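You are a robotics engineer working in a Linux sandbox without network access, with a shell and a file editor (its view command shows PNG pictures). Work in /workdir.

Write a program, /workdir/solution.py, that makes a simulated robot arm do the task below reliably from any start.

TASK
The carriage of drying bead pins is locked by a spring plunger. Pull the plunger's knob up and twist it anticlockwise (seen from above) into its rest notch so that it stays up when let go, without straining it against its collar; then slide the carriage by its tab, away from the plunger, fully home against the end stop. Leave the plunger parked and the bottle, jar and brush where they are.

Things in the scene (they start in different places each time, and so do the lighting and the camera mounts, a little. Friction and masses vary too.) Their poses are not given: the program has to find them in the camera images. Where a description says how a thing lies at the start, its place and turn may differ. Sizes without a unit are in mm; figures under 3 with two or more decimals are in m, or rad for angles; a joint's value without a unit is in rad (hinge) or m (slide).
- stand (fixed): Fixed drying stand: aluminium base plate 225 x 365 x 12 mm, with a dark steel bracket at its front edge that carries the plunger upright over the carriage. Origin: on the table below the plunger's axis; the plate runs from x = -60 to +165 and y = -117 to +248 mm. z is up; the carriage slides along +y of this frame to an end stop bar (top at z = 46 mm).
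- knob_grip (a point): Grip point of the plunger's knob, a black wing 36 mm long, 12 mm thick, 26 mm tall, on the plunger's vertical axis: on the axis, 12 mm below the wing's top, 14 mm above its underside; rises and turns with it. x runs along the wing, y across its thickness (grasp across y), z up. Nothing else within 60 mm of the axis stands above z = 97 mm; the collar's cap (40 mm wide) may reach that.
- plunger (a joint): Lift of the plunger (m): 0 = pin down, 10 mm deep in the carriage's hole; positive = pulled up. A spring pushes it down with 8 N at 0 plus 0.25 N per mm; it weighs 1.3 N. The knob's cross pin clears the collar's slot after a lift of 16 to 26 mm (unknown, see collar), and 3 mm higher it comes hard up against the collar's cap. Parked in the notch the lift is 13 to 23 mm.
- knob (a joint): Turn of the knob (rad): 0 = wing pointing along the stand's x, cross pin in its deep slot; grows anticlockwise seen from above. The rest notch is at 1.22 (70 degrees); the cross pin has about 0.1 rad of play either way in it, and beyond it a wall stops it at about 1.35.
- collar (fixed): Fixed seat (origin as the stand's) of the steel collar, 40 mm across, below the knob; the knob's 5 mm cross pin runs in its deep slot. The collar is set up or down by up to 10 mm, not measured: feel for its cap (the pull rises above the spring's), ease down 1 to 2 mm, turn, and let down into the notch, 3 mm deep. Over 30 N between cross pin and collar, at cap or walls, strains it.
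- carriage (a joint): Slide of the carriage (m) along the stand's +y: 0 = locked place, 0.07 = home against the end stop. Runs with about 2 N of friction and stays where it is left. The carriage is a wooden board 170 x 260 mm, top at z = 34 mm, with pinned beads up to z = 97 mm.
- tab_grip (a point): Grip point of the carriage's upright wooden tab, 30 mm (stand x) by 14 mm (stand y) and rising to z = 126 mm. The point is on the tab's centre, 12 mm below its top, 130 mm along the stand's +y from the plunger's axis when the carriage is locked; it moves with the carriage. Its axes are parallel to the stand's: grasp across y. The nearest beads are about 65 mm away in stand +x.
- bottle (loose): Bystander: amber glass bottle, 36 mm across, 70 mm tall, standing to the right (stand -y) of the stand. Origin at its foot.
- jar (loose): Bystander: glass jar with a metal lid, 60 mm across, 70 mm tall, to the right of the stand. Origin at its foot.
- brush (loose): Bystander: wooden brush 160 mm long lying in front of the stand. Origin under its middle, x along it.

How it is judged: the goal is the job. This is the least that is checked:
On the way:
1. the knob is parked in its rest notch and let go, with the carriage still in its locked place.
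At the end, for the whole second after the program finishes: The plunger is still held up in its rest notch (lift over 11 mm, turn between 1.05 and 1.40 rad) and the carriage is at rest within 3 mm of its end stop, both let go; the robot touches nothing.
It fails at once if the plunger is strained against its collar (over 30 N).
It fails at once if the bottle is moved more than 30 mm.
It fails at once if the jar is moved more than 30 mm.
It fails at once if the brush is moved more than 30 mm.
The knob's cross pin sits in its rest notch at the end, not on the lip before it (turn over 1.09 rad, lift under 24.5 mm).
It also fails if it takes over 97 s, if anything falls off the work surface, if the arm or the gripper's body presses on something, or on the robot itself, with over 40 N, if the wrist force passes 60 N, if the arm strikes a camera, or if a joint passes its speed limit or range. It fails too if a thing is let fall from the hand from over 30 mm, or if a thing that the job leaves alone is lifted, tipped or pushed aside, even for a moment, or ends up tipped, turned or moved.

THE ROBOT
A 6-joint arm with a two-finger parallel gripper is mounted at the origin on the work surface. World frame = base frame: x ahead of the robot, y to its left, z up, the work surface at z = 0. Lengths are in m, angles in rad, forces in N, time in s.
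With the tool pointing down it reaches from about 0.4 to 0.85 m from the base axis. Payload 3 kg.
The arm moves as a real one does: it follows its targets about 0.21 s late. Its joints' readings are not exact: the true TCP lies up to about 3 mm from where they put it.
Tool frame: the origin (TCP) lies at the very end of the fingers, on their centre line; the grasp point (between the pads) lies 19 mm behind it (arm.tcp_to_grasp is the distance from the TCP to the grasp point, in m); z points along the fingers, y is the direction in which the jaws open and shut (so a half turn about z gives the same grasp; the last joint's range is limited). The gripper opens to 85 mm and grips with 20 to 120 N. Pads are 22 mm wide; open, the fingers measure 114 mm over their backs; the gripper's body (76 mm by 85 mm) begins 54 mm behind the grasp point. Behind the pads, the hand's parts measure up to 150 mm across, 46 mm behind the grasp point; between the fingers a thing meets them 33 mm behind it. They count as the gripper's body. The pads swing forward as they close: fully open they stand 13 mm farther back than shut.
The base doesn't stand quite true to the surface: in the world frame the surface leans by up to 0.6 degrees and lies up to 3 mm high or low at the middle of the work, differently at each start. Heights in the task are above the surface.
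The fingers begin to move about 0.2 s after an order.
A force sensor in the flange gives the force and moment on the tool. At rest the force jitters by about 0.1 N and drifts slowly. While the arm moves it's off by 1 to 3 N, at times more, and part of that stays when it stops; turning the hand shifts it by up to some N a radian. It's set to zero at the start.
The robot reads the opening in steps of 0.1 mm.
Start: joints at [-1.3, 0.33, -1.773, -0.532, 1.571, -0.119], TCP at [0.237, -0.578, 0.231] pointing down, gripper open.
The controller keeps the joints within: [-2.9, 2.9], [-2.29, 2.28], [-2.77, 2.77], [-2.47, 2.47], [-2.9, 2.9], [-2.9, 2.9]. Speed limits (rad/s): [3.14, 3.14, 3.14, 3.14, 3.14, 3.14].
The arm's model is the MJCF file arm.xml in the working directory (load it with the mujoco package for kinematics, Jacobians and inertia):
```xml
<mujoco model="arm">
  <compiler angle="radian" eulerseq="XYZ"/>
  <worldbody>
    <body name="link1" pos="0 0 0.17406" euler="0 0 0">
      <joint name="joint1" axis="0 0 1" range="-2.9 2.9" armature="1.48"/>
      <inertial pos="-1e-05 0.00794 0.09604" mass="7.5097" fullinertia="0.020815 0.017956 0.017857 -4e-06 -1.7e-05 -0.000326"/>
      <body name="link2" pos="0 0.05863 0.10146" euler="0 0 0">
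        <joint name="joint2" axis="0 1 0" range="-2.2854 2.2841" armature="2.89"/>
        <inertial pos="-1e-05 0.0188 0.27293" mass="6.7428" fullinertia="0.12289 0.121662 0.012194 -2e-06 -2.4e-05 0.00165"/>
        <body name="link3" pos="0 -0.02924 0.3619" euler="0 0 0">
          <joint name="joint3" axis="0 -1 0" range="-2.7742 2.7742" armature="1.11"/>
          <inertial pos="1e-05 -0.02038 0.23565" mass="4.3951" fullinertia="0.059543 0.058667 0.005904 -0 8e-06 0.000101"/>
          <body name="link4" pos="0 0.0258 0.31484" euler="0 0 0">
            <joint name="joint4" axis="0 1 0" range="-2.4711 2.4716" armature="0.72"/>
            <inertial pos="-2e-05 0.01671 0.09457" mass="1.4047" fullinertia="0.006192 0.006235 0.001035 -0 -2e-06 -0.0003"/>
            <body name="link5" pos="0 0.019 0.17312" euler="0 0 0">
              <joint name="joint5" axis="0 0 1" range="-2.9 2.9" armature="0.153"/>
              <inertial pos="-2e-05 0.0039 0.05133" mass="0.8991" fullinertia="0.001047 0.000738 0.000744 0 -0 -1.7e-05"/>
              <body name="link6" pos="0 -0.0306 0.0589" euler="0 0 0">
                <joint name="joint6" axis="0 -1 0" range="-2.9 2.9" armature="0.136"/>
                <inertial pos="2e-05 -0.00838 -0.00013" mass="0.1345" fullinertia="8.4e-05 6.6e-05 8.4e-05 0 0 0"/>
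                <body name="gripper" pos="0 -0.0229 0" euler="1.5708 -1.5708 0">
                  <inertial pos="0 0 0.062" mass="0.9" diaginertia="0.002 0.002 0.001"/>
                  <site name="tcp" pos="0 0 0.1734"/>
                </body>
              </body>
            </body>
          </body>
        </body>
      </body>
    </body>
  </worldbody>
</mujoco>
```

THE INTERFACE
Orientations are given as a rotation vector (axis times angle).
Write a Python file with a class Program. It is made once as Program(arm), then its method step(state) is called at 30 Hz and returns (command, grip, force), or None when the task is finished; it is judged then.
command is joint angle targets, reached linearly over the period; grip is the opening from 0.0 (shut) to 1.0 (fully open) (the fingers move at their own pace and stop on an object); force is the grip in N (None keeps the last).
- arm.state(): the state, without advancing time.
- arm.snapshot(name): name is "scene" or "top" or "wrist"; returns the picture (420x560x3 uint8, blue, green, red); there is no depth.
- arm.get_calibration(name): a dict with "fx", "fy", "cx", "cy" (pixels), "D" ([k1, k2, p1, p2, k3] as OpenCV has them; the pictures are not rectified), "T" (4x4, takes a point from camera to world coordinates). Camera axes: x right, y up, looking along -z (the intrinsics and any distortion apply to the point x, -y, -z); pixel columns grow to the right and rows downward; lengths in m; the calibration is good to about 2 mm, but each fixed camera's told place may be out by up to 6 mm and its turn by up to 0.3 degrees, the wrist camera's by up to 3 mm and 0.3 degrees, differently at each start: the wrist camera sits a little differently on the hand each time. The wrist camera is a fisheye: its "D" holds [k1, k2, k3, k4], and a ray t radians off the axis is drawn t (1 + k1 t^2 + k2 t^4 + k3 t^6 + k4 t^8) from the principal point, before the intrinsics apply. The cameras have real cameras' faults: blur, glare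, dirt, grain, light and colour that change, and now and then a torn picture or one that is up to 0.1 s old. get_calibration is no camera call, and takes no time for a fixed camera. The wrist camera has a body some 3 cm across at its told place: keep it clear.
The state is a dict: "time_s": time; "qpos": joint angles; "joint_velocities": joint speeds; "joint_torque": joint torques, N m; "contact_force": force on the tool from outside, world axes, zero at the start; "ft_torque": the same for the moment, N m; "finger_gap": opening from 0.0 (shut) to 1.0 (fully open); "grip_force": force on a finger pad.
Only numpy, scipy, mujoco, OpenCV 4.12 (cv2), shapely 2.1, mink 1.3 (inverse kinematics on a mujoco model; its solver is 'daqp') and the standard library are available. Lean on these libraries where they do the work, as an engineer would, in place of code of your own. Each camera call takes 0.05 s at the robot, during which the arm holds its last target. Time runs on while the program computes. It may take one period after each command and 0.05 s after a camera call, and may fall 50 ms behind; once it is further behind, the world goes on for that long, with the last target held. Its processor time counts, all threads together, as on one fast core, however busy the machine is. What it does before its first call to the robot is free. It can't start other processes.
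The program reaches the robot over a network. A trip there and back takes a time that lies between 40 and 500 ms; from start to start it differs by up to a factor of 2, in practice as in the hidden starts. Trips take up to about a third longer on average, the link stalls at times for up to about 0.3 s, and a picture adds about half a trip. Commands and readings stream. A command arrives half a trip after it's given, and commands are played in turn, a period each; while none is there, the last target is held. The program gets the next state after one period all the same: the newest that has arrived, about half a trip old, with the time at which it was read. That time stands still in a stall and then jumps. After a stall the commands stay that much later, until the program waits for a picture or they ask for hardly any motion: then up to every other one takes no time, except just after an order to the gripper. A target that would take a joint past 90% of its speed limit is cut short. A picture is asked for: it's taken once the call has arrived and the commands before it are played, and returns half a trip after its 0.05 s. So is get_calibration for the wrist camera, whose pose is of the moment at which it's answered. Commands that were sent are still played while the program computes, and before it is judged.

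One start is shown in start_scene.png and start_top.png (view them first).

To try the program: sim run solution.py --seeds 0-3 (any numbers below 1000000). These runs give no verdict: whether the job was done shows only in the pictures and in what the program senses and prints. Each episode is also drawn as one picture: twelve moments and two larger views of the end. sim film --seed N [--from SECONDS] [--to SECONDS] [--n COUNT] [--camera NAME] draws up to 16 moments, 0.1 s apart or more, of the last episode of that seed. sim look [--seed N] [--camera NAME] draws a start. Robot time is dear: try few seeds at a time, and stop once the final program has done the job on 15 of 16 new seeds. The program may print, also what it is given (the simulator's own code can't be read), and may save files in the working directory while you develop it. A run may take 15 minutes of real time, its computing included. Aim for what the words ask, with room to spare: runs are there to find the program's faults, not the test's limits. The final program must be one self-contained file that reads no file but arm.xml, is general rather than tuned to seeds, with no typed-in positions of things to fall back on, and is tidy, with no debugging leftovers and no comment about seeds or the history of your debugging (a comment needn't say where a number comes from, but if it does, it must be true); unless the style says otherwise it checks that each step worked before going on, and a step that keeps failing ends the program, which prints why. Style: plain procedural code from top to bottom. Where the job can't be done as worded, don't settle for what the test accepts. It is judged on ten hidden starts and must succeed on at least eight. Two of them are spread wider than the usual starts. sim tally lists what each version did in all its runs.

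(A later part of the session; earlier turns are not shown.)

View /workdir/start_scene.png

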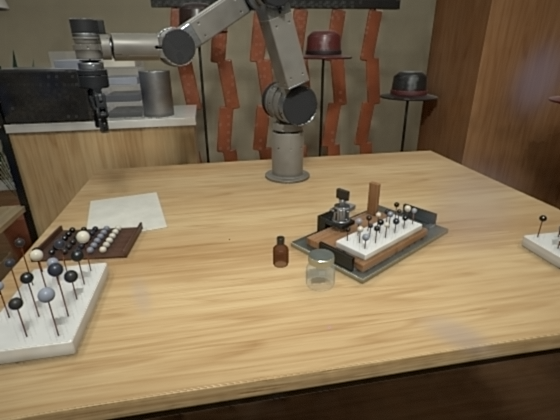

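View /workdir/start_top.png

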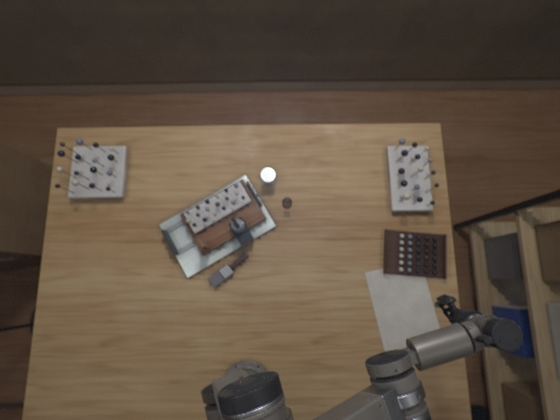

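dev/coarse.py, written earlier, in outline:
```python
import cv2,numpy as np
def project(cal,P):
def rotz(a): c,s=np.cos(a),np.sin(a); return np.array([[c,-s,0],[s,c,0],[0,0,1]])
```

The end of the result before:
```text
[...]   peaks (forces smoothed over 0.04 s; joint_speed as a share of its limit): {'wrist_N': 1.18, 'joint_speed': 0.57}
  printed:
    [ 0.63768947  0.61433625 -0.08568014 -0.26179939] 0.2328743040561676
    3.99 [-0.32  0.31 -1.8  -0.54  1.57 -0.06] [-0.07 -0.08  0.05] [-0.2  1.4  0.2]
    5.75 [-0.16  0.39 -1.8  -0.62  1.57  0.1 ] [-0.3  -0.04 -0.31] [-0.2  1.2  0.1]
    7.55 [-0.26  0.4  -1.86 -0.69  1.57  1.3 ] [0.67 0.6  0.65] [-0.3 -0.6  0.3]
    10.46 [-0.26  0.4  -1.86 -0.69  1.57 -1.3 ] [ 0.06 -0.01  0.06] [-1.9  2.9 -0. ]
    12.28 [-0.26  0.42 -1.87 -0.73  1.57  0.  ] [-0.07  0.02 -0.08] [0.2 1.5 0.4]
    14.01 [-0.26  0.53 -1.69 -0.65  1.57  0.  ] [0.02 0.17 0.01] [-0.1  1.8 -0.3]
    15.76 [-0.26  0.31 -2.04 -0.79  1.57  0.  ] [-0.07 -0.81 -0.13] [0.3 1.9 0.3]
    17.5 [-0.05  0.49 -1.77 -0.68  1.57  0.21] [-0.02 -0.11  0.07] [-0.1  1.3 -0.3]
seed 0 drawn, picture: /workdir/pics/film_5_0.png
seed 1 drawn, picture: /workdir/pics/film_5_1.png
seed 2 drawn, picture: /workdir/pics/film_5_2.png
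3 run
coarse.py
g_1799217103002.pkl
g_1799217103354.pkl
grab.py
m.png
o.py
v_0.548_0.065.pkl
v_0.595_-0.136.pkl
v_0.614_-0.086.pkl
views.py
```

```bash
cd /workdir; python - <<'E'
import pickle,cv2,numpy as np,glob
for k,f in enumerate(sorted(glob.glob('dev/v_*.pkl'))):
    D=pickle.load(open(f,'rb')); ims=[v[0] for v in D['views']]+[D['scene'][0]]
    cv2.imwrite(f'dev/m{k}.png',np.vstack([np.hstack(ims[i*3:i*3+3]) for i in range(3)]))
    for v in D['views']: print(v[2]['contact_force'].round(2),v[2]['ft_torque'].round(3))
E
```

View /workdir/dev/m0.png

View /workdir/dev/m1.png

```text
[-0.91  9.75 -0.2 ] [0.048 0.014 0.151]
[-0.7   9.77 -0.02] [0.054 0.004 0.133]
[2.26 4.04 0.28] [ 0.011 -0.02   0.087]
[-7.56  9.09  0.03] [0.043 0.048 0.074]
[-0.32  9.96  0.22] [0.056 0.002 0.135]
[-1.04  9.72 -0.09] [0.049 0.011 0.148]
[-0.6  10.09  0.18] [0.052 0.006 0.149]
[-0.55  9.52  0.24] [0.046 0.008 0.142]
[-8.86 -3.19 -0.18] [-0.106  0.309  0.067]
[-8.41 -3.45 -0.01] [-0.114  0.295  0.058]
[ 2.2   0.14 -0.05] [ 0.009 -0.079  0.005]
[ -8.65 -13.03   0.39] [-0.437  0.308  0.143]
[-8.26 -2.79  0.34] [-0.091  0.277  0.057]
[-8.84 -3.21  0.02] [-0.107  0.307  0.07 ]
[-8.   -2.65 -0.32] [-0.09   0.288  0.056]
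[-8.56 -3.62 -0.15] [-0.119  0.287  0.056]
[-0.19  1.44  0.24] [-0.022  0.005 -0.025]
[-0.18  1.18  0.09] [-0.013 -0.003 -0.003]
[-0.3  -0.65  0.27] [ 0.   -0.    0.01]
[-1.9   2.9  -0.02] [-0.021 -0.012  0.023]
[0.18 1.49 0.35] [-0.028  0.005 -0.009]
[-0.08  1.77 -0.33] [-0.007  0.002 -0.008]
[0.3  1.94 0.29] [-0.017  0.003 -0.01 ]
[-0.1   1.35 -0.3 ] [-0.007  0.008 -0.018]
```

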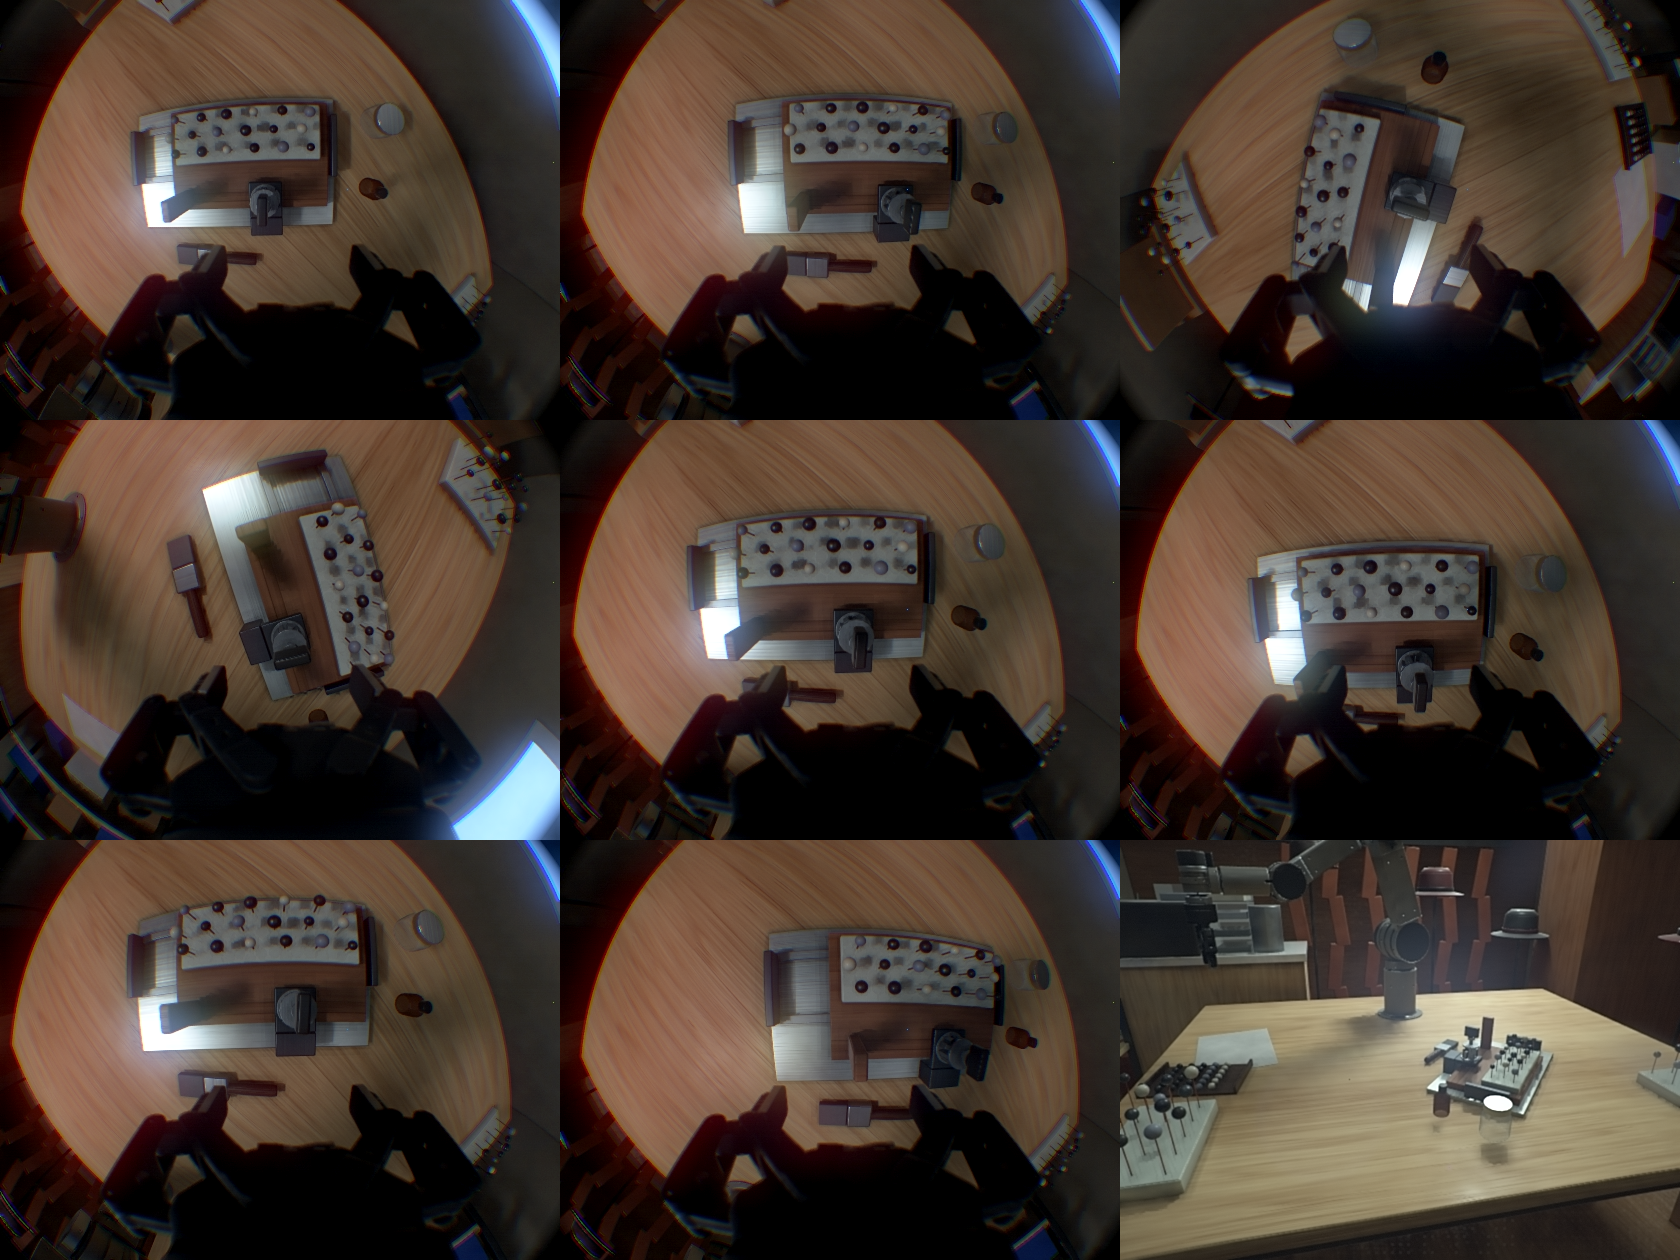

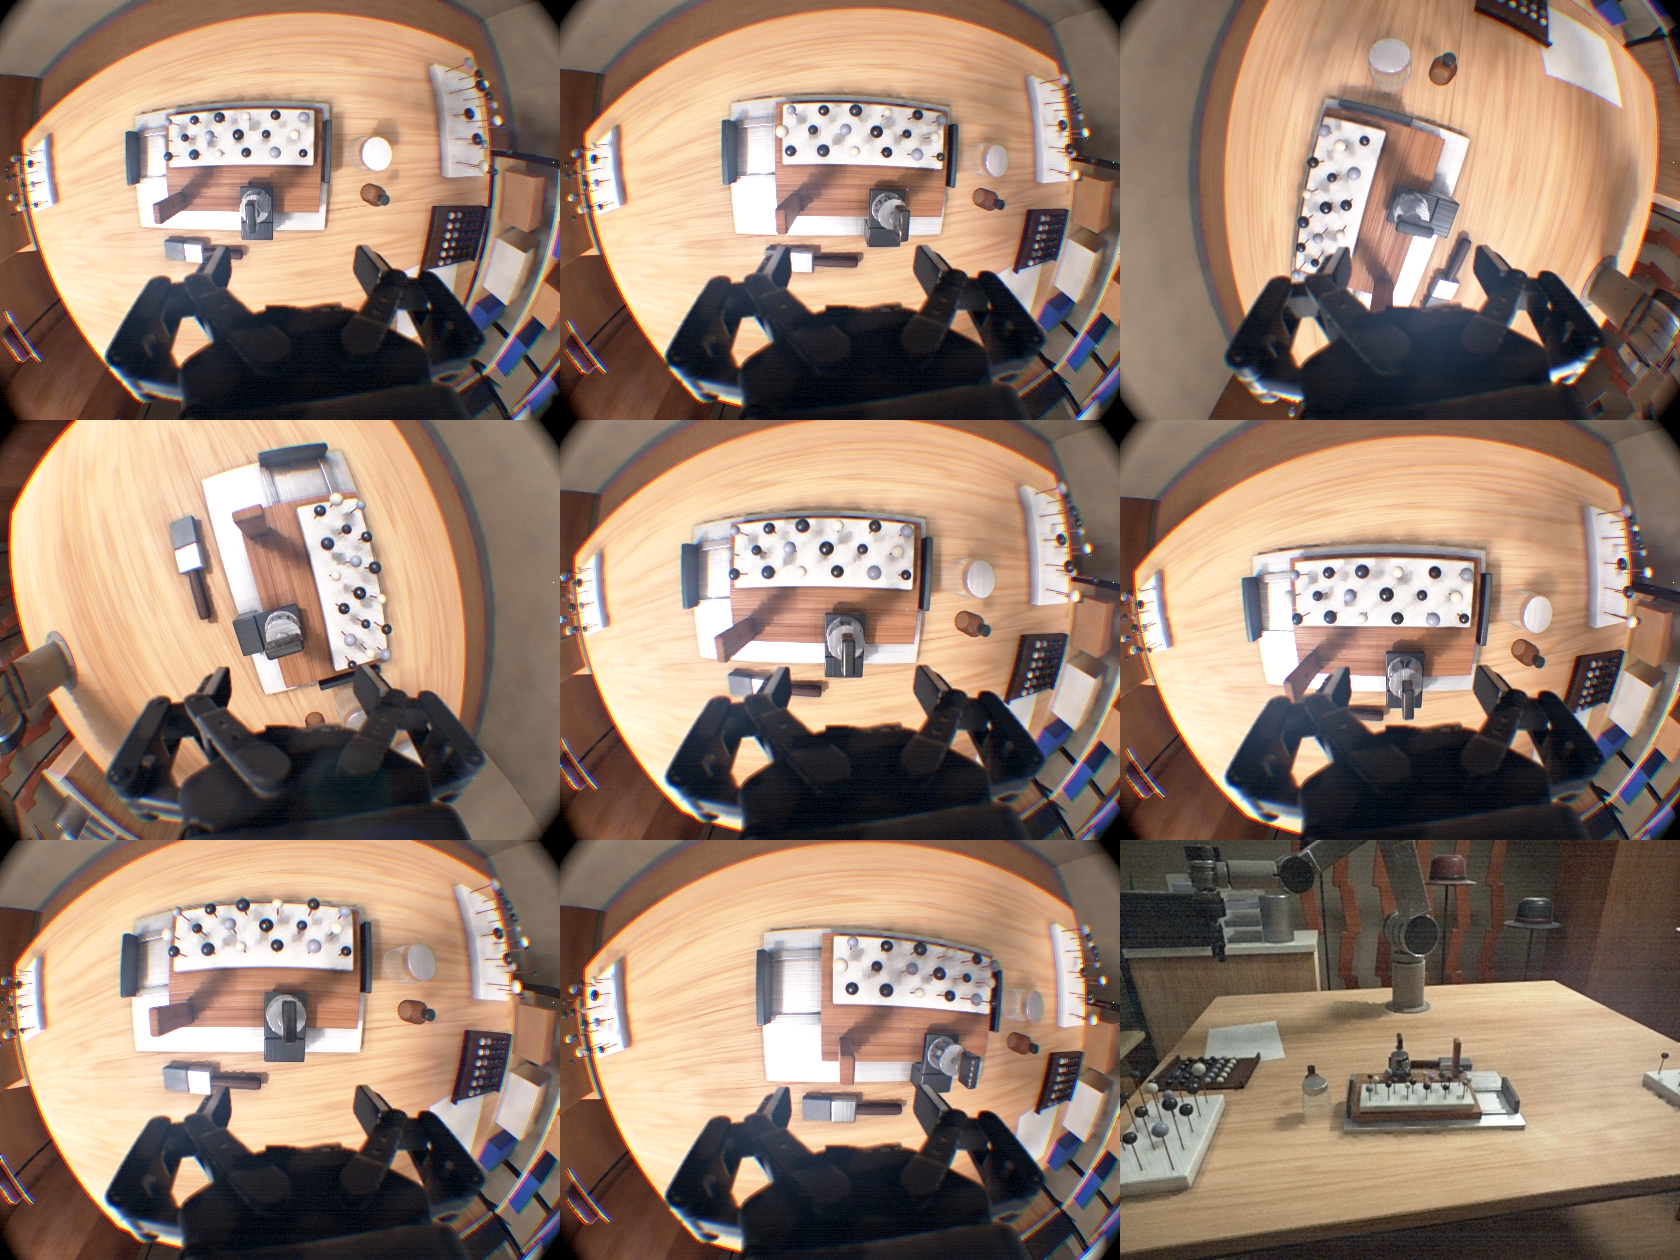

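```bash
cd /workdir; cat > dev/z.py <<'E'
import pickle,cv2,numpy as np,glob,sys
sys.path.insert(0,'dev')
from coarse import *
rows=[]
for k,f in enumerate(sorted(glob.glob('dev/v_*.pkl'))):
    D=pickle.load(open(f,'rb')); b=D['coarse']; r=[]
    for i in (2,3,4,5,7):
        im,cal=D['views'][i][:2]; u,v=project(cal,np.array([[b[1],b[2],.09]]))[0].astype(int)
        c=im[v-45:v+45,u-45:u+45]; c=(255*(c/255.)**.6).astype('u1'); r.append(cv2.resize(c,None,fx=4.4,fy=4.4,interpolation=cv2.INTER_CUBIC))
    rows.append(np.hstack(r))
cv2.imwrite('dev/m.png',np.vstack(rows))
E
python dev/z.py
```

View /workdir/dev/m.png

View /workdir/pics/film_5_0.png

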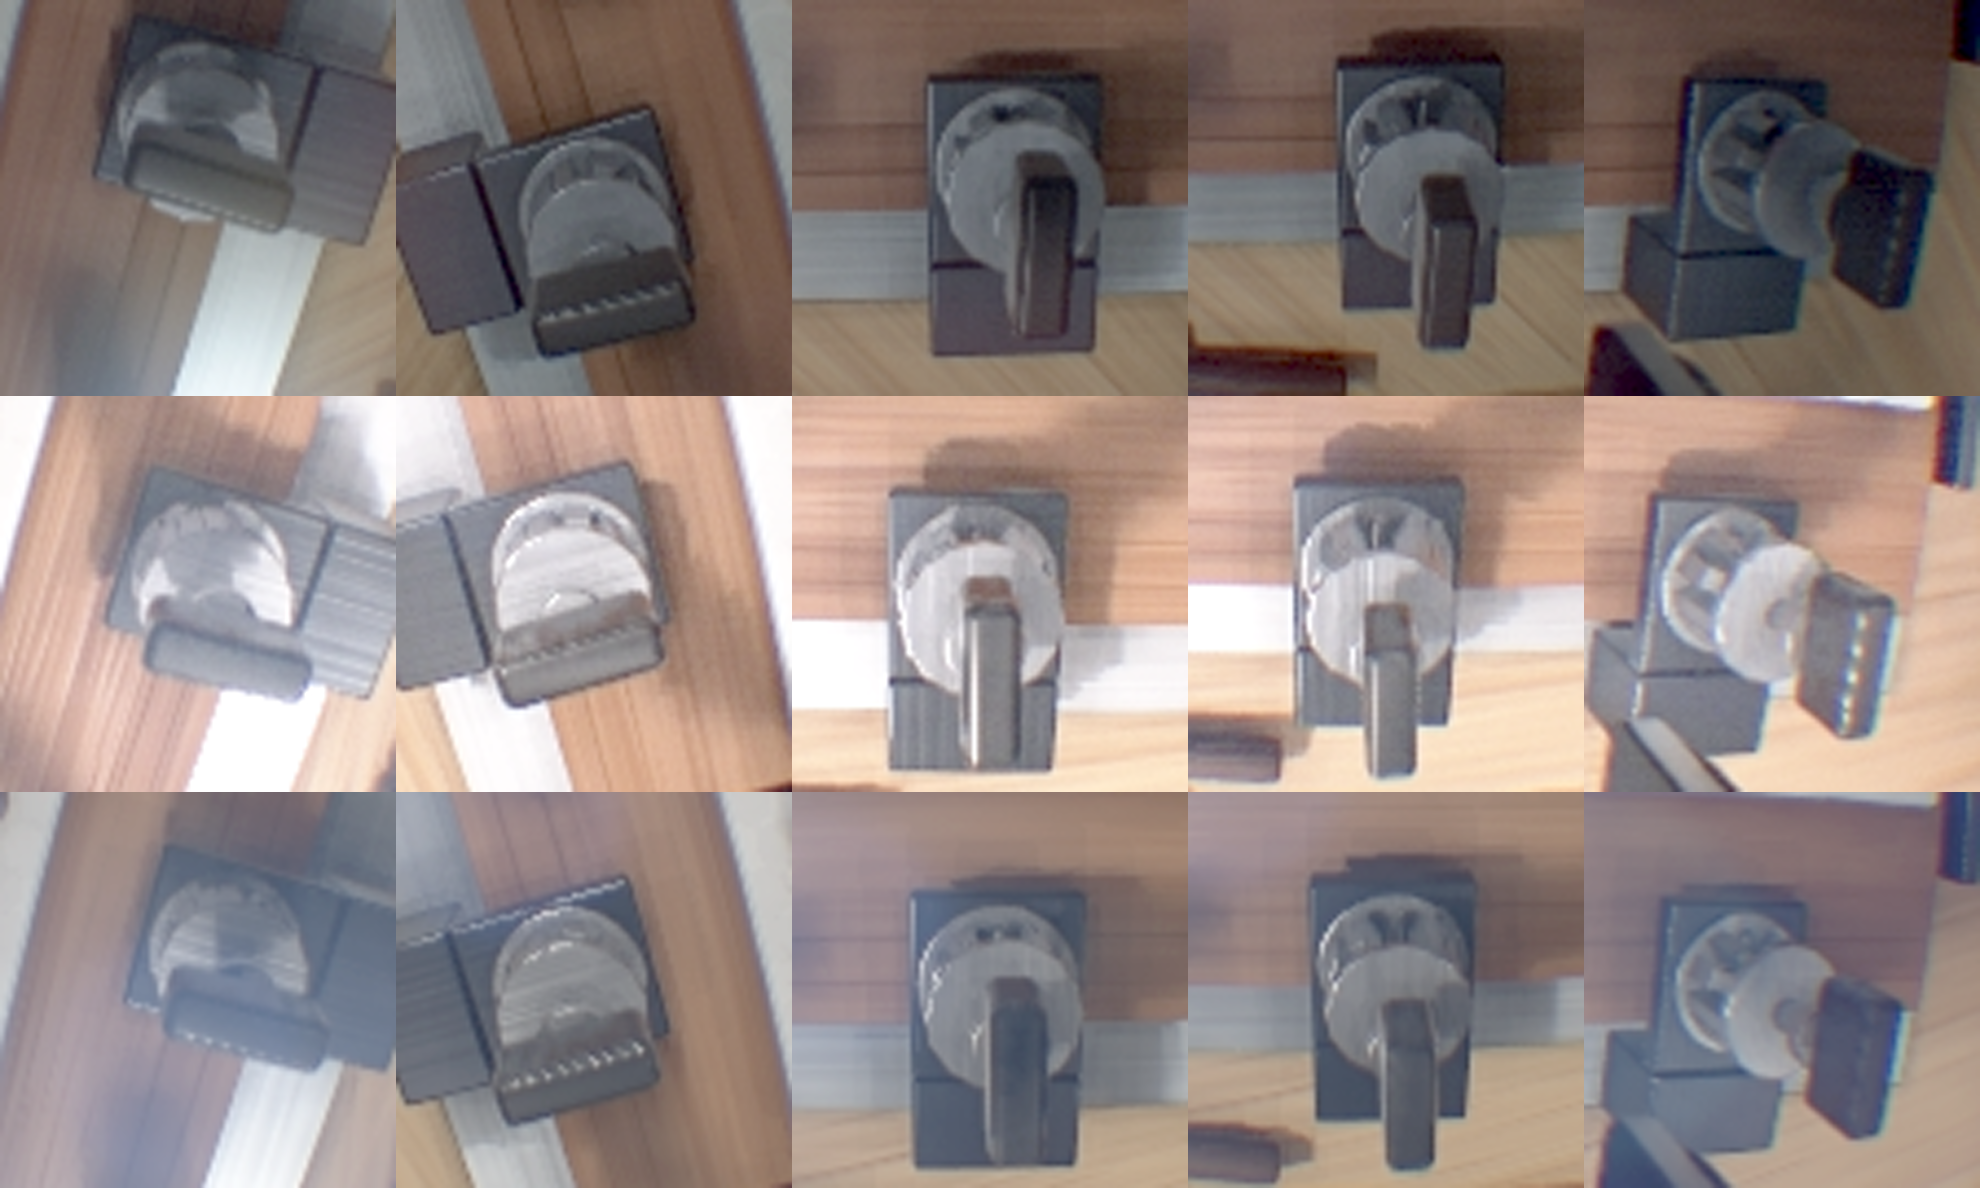

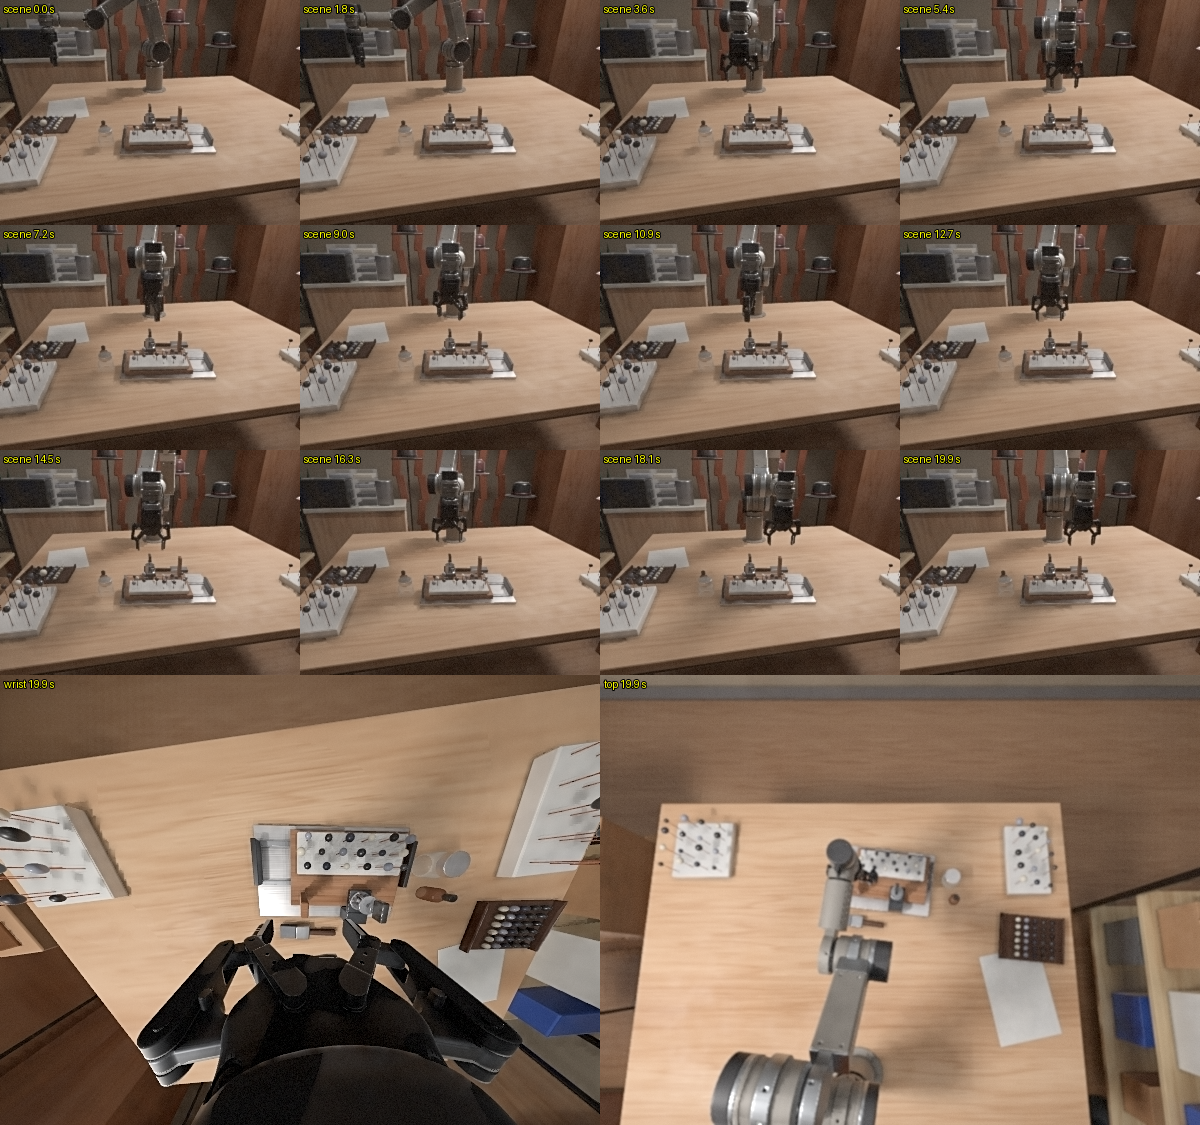

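```bash
cd /workdir; cat > dev/fit.py <<'E'
import pickle,cv2,numpy as np,glob,sys,itertools
sys.path.insert(0,'dev')
from coarse import project,rotz
from scipy.spatial.transform import Rotation as Ro
from scipy.optimize import least_squares
from scipy.ndimage import map_coordinates
BOX=dict(plate=[-60,165,-117,248,0,12],carriage=[-20,150,-105,155,18,34],foam=[55,143,-95,145,34,50],
 bracket=[-60,22,-22,22,42,56],post=[-60,-26,-22,22,12,56],knob=[-18,18,-6,6,104,130],tab=[-15,15,123,137,34,126],stop=[40,140,225,237,12,46],back=[40,140,-117,-107,12,46],collar=[-19,19,-19,19,56,95])
USE=['plate','carriage','foam','bracket','knob','tab','stop']
def samples(B,use=USE):
    out=[]
    for n in use:
        b=np.array(B[n]).reshape(3,2); k=list(B).index(n)
        for ax in range(3):
            o=[a for a in range(3) if a!=ax]; L=b[ax,1]-b[ax,0]
            if ax==2 and n not in('knob','tab'): continue
            m=max(3,int(L/(3 if n=='knob' else 6)))
            for s0,s1 in itertools.product((0,1),(0,1)):
                if ax!=2 and s1==0: continue
                for t in (np.arange(m)+1)/(m+1):
                    f=np.zeros(3); f[ax]=t; f[o[0]]=s0; f[o[1]]=s1
                    out.append((k,ax,*f))
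    return np.array(out)
def pts(B,S):
    b=np.array(list(B.values()),float).reshape(-1,3,2)[S[:,0].astype(int)]
    return (b[...,0]+(b[...,1]-b[...,0])*S[:,2:])/1e3
def cam(cal,x):
    T=cal['T'].copy(); S=np.eye(4); S[:3,:3]=rotz(x[3])@Ro.from_rotvec([x[4],x[5],0]).as_matrix(); S[:3,3]=x[:3]
    E=np.eye(4); E[:3,3]=x[6:9]; E[:3,:3]=Ro.from_rotvec(x[9:12]).as_matrix()
    return dict(cal,T=np.linalg.inv(S)@T@E)
def visible(B,P,eye):
    b=np.array(list(B.values()),float).reshape(-1,3,2)/1e3; lo=b[...,0]+1e-4; hi=b[...,1]-1e-4
    d=(eye-P)[:,None]; t0=(lo-P[:,None])/d; t1=(hi-P[:,None])/d
    a=np.minimum(t0,t1).max(-1); z=np.maximum(t0,t1).min(-1)
    return ~((a<z)&(z>0)).any(1)
def match(im,c,B,S,rng):
    P=pts(B,S); uv=project(c,P); t=project(c,P+np.eye(3)[S[:,1].astype(int)]*1e-3)-uv
    ln=np.linalg.norm(t,axis=1); n=t[:,::-1]*[1,-1]/ln[:,None]
    u,v=uv.T
    ok=visible(B,P,c['T'][:3,3])&(ln>.25)&(v>10)&(u>10)&(u<550)&((v<238)|((abs(u-288)<50)&(v<290)))
    s=np.arange(-rng-1,rng+1.01,.5)
    g=uv[:,None]+n[:,None]*s[None,:,None]
    prof=sum(cv2.remap(im,*(g+k*(t/ln[:,None])[:,None]).astype('f4').transpose(2,0,1),cv2.INTER_LINEAR) for k in(-1.5,0,1.5))/3
    G=np.linalg.norm(prof[:,2:]-prof[:,:-2],axis=-1); s=s[1:-1]
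    pk=(G[:,1:-1]>G[:,:-2])&(G[:,1:-1]>=G[:,2:])
    sc=G[:,1:-1]*pk*np.exp(-.5*(s[1:-1]/rng)**2); j=sc.argmax(1)+1; i=np.arange(len(P))
    a,b_,cc=G[i,j-1],G[i,j],G[i,j+1]; off=s[j]+.25*(a-cc)/np.minimum(a-2*b_+cc,-1e-6)
    ok&=(sc.max(1)>.04)
    return S[ok],n[ok],(uv+n*off[:,None])[ok]
def prep(im): return cv2.GaussianBlur(np.sqrt(im.astype('f4')/255),(0,0),.6)
def fit(views,x,B,ranges=(12,8,5,3,2,2),use=USE):
    S=samples(B,use); ims=[prep(v[0]) for v in views]; x0=x.copy()
    sig=np.array([.02,.02,.004,.1,.01,.01,.002,.002,.002,.004,.004,.004])
    for r in ranges:
        Ms=[match(im,cam(v[1],x),B,S,r) for im,v in zip(ims,views)]; Ps=[pts(B,m[0]) for m in Ms]
        def res(x): return np.concatenate([((project(cam(v[1],x),P)-m[2])*m[1]).sum(1) for v,m,P in zip(views,Ms,Ps)]+[(x-x0)/sig])
        s=least_squares(res,x,loss='cauchy',f_scale=r/4,x_scale=sig,max_nfev=8); x=s.x
    return x,Ms,s.fun[:-12]
def draw(views,x,B,name,Ms=None,k=3):
    out=[]; S=samples(B); P=pts(B,S)
    for i,v in enumerate(views):
        c=cam(v[1],x); im=cv2.resize((255*(v[0]/255.)**.7).astype('u1'),None,fx=k,fy=k,interpolation=cv2.INTER_CUBIC)
        for p in project(c,P[visible(B,P,c['T'][:3,3])]): cv2.circle(im,tuple(((p+.5)*k-.5).round().astype(int)),1,(0,255,0),-1)
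        out.append(im[20*k:310*k,110*k:440*k])
    cv2.imwrite(name,np.vstack([np.hstack(out[i:i+2]) for i in range(0,len(out),2)]))
if __name__=='__main__':
    np.set_printoptions(precision=2,suppress=True,linewidth=200)
    for k,f in enumerate(sorted(glob.glob('dev/v_*.pkl'))):
        D=pickle.load(open(f,'rb')); b=D['coarse']; x=np.zeros(12); x[[0,1,3]]=b[1:]
        x,Ms,r=fit(D['views'],x,BOX,use=['plate']); print(x*1e3,np.median(abs(r)))
        D['x']=x; pickle.dump(D,open(f,'wb'))
        draw([D['views'][i] for i in (2,3,5,7)],x,BOX,f'dev/m{k}.png')
E
python dev/fit.py
```

View /workdir/dev/m1.png

```text
[558.3   55.56 -11.09 836.81  45.06  84.45   3.54   2.35   0.17  -4.97  -0.49 -11.81] 0.43423752238255475
[ 588.55 -135.84   -6.97 -141.46   48.13   71.42   -0.28    2.92    0.23   -6.22   -4.7   -15.86] 0.49593306656476194
[ 604.8   -89.59  -12.97 -265.31   55.72   94.84   -0.56    4.18    0.12   -9.01   -3.14   -2.55] 0.5248018694511534
```

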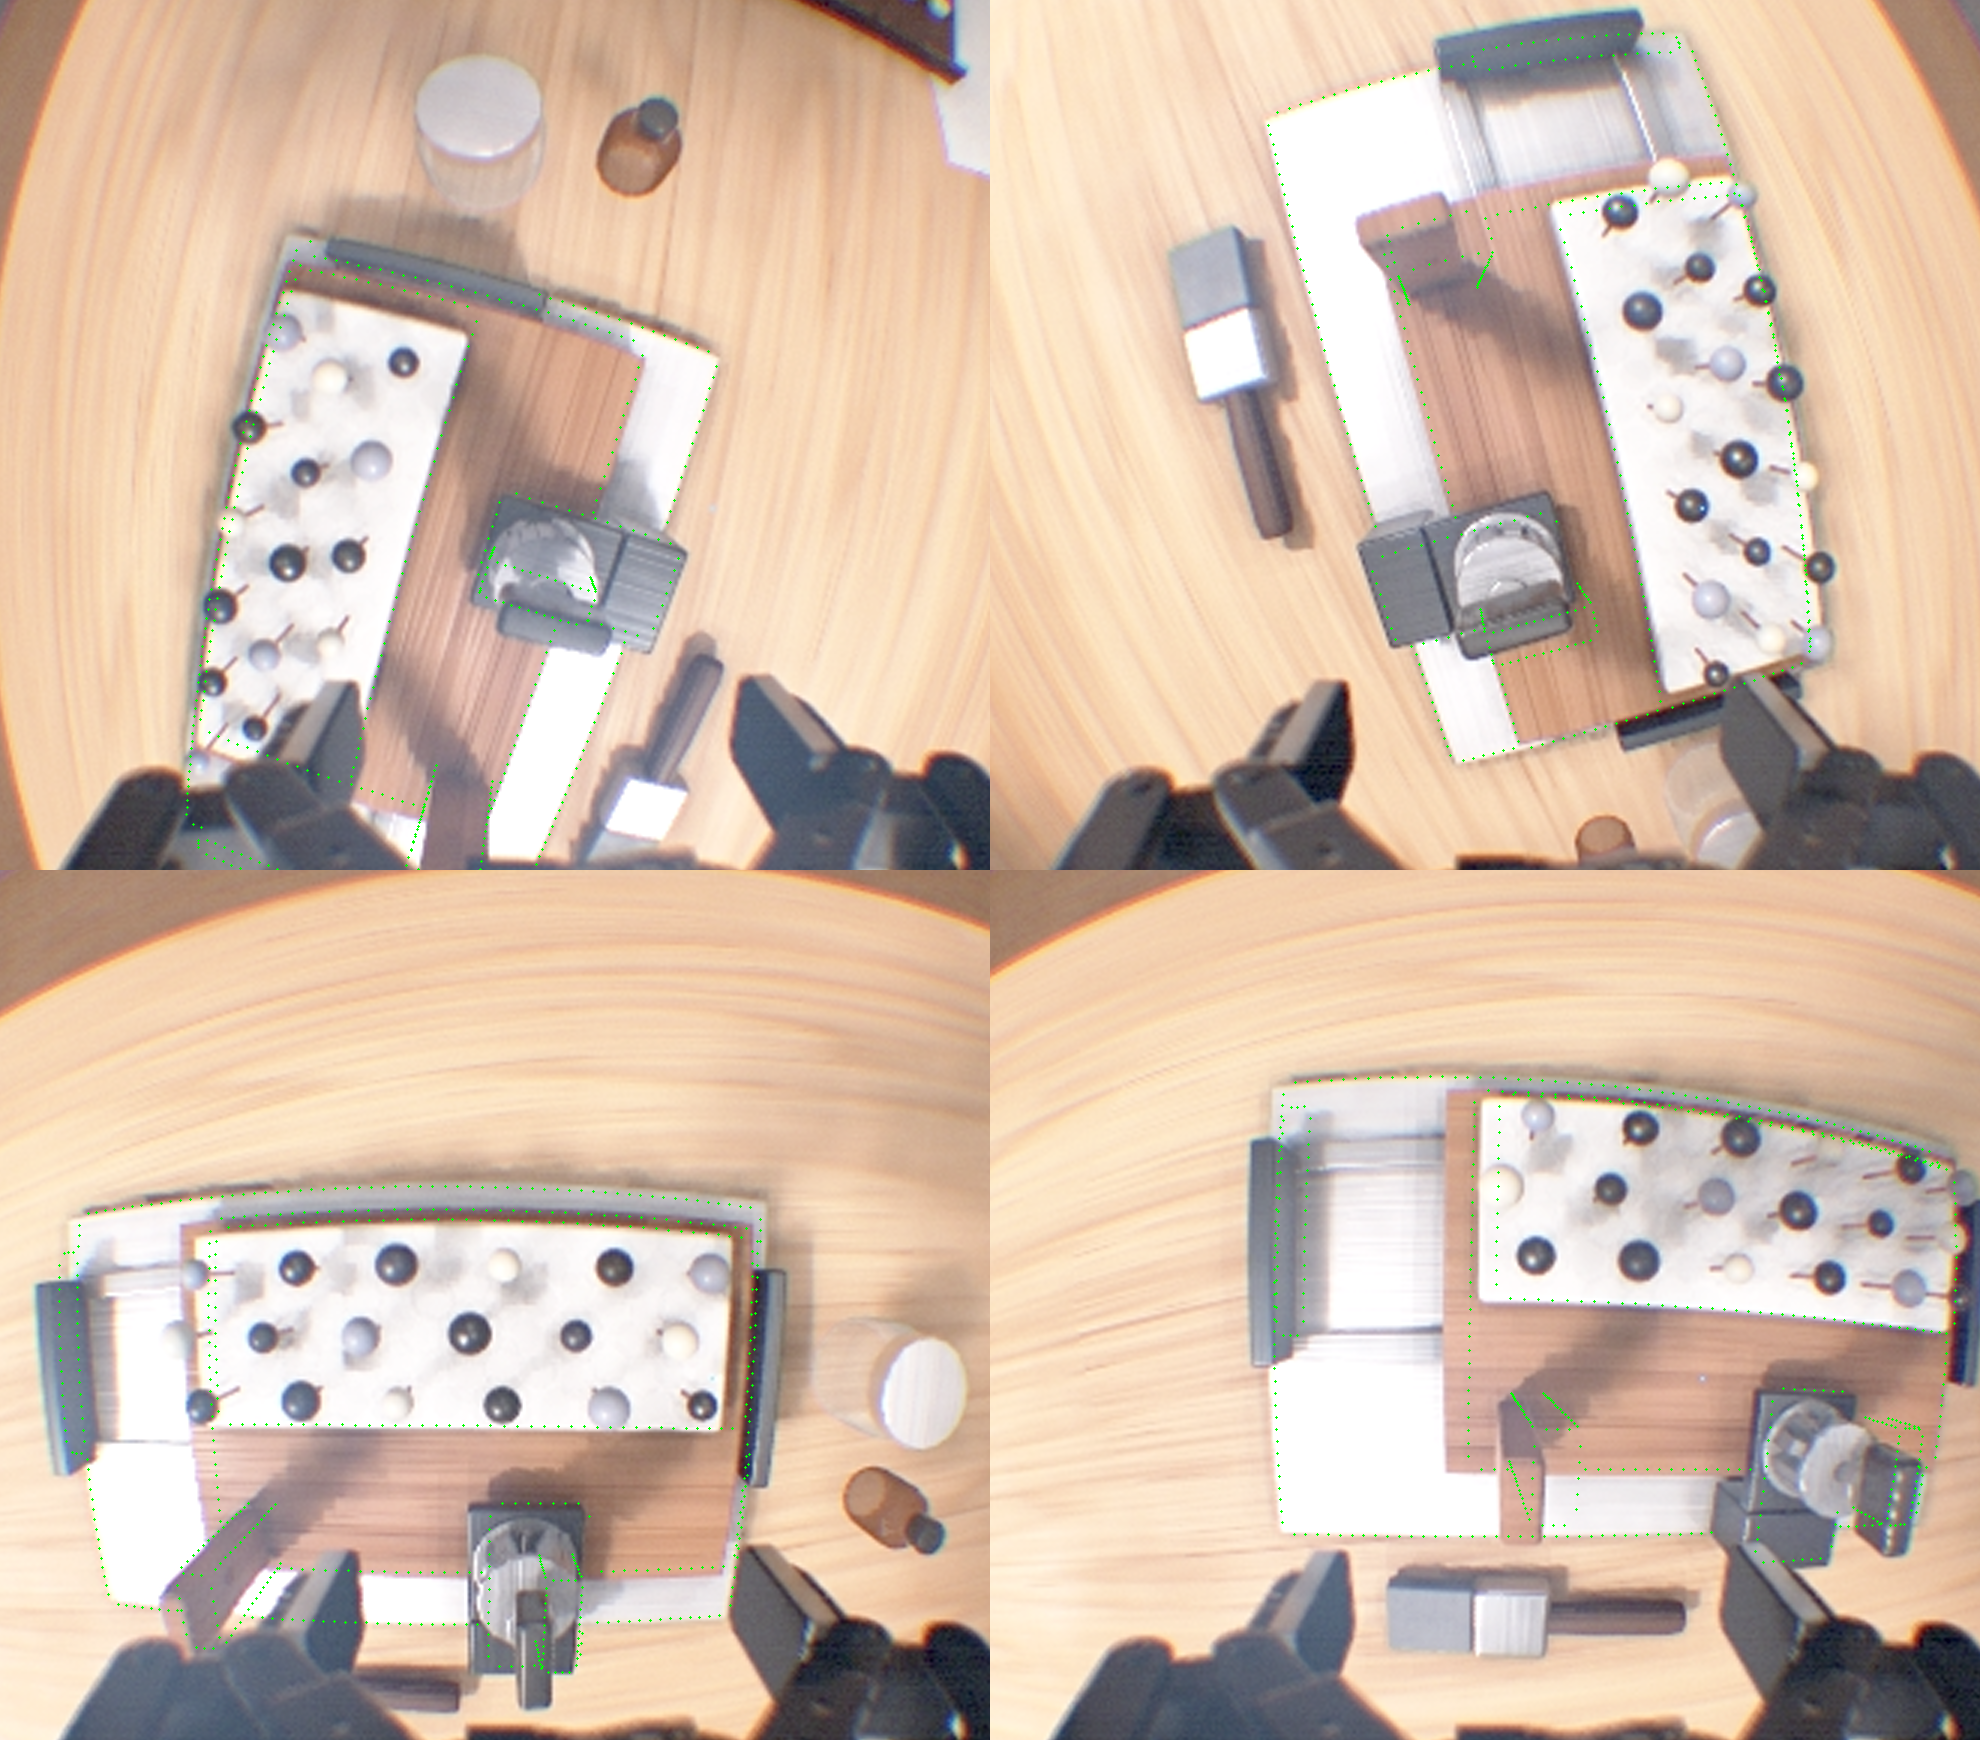

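```bash
cd /workdir; cat > dev/t.py <<'E'
import sys; sys.path.insert(0,'dev')
from fit import *
D=pickle.load(open(sorted(glob.glob('dev/v_*.pkl'))[1],'rb'))
x=np.zeros(12); x[[0,1,3]]=[.5996,-.135,-.135]
draw([D['views'][i] for i in (2,3,5,7)],x,BOX,f'dev/m1.png')
E
python dev/t.py
```

View /workdir/dev/m1.png

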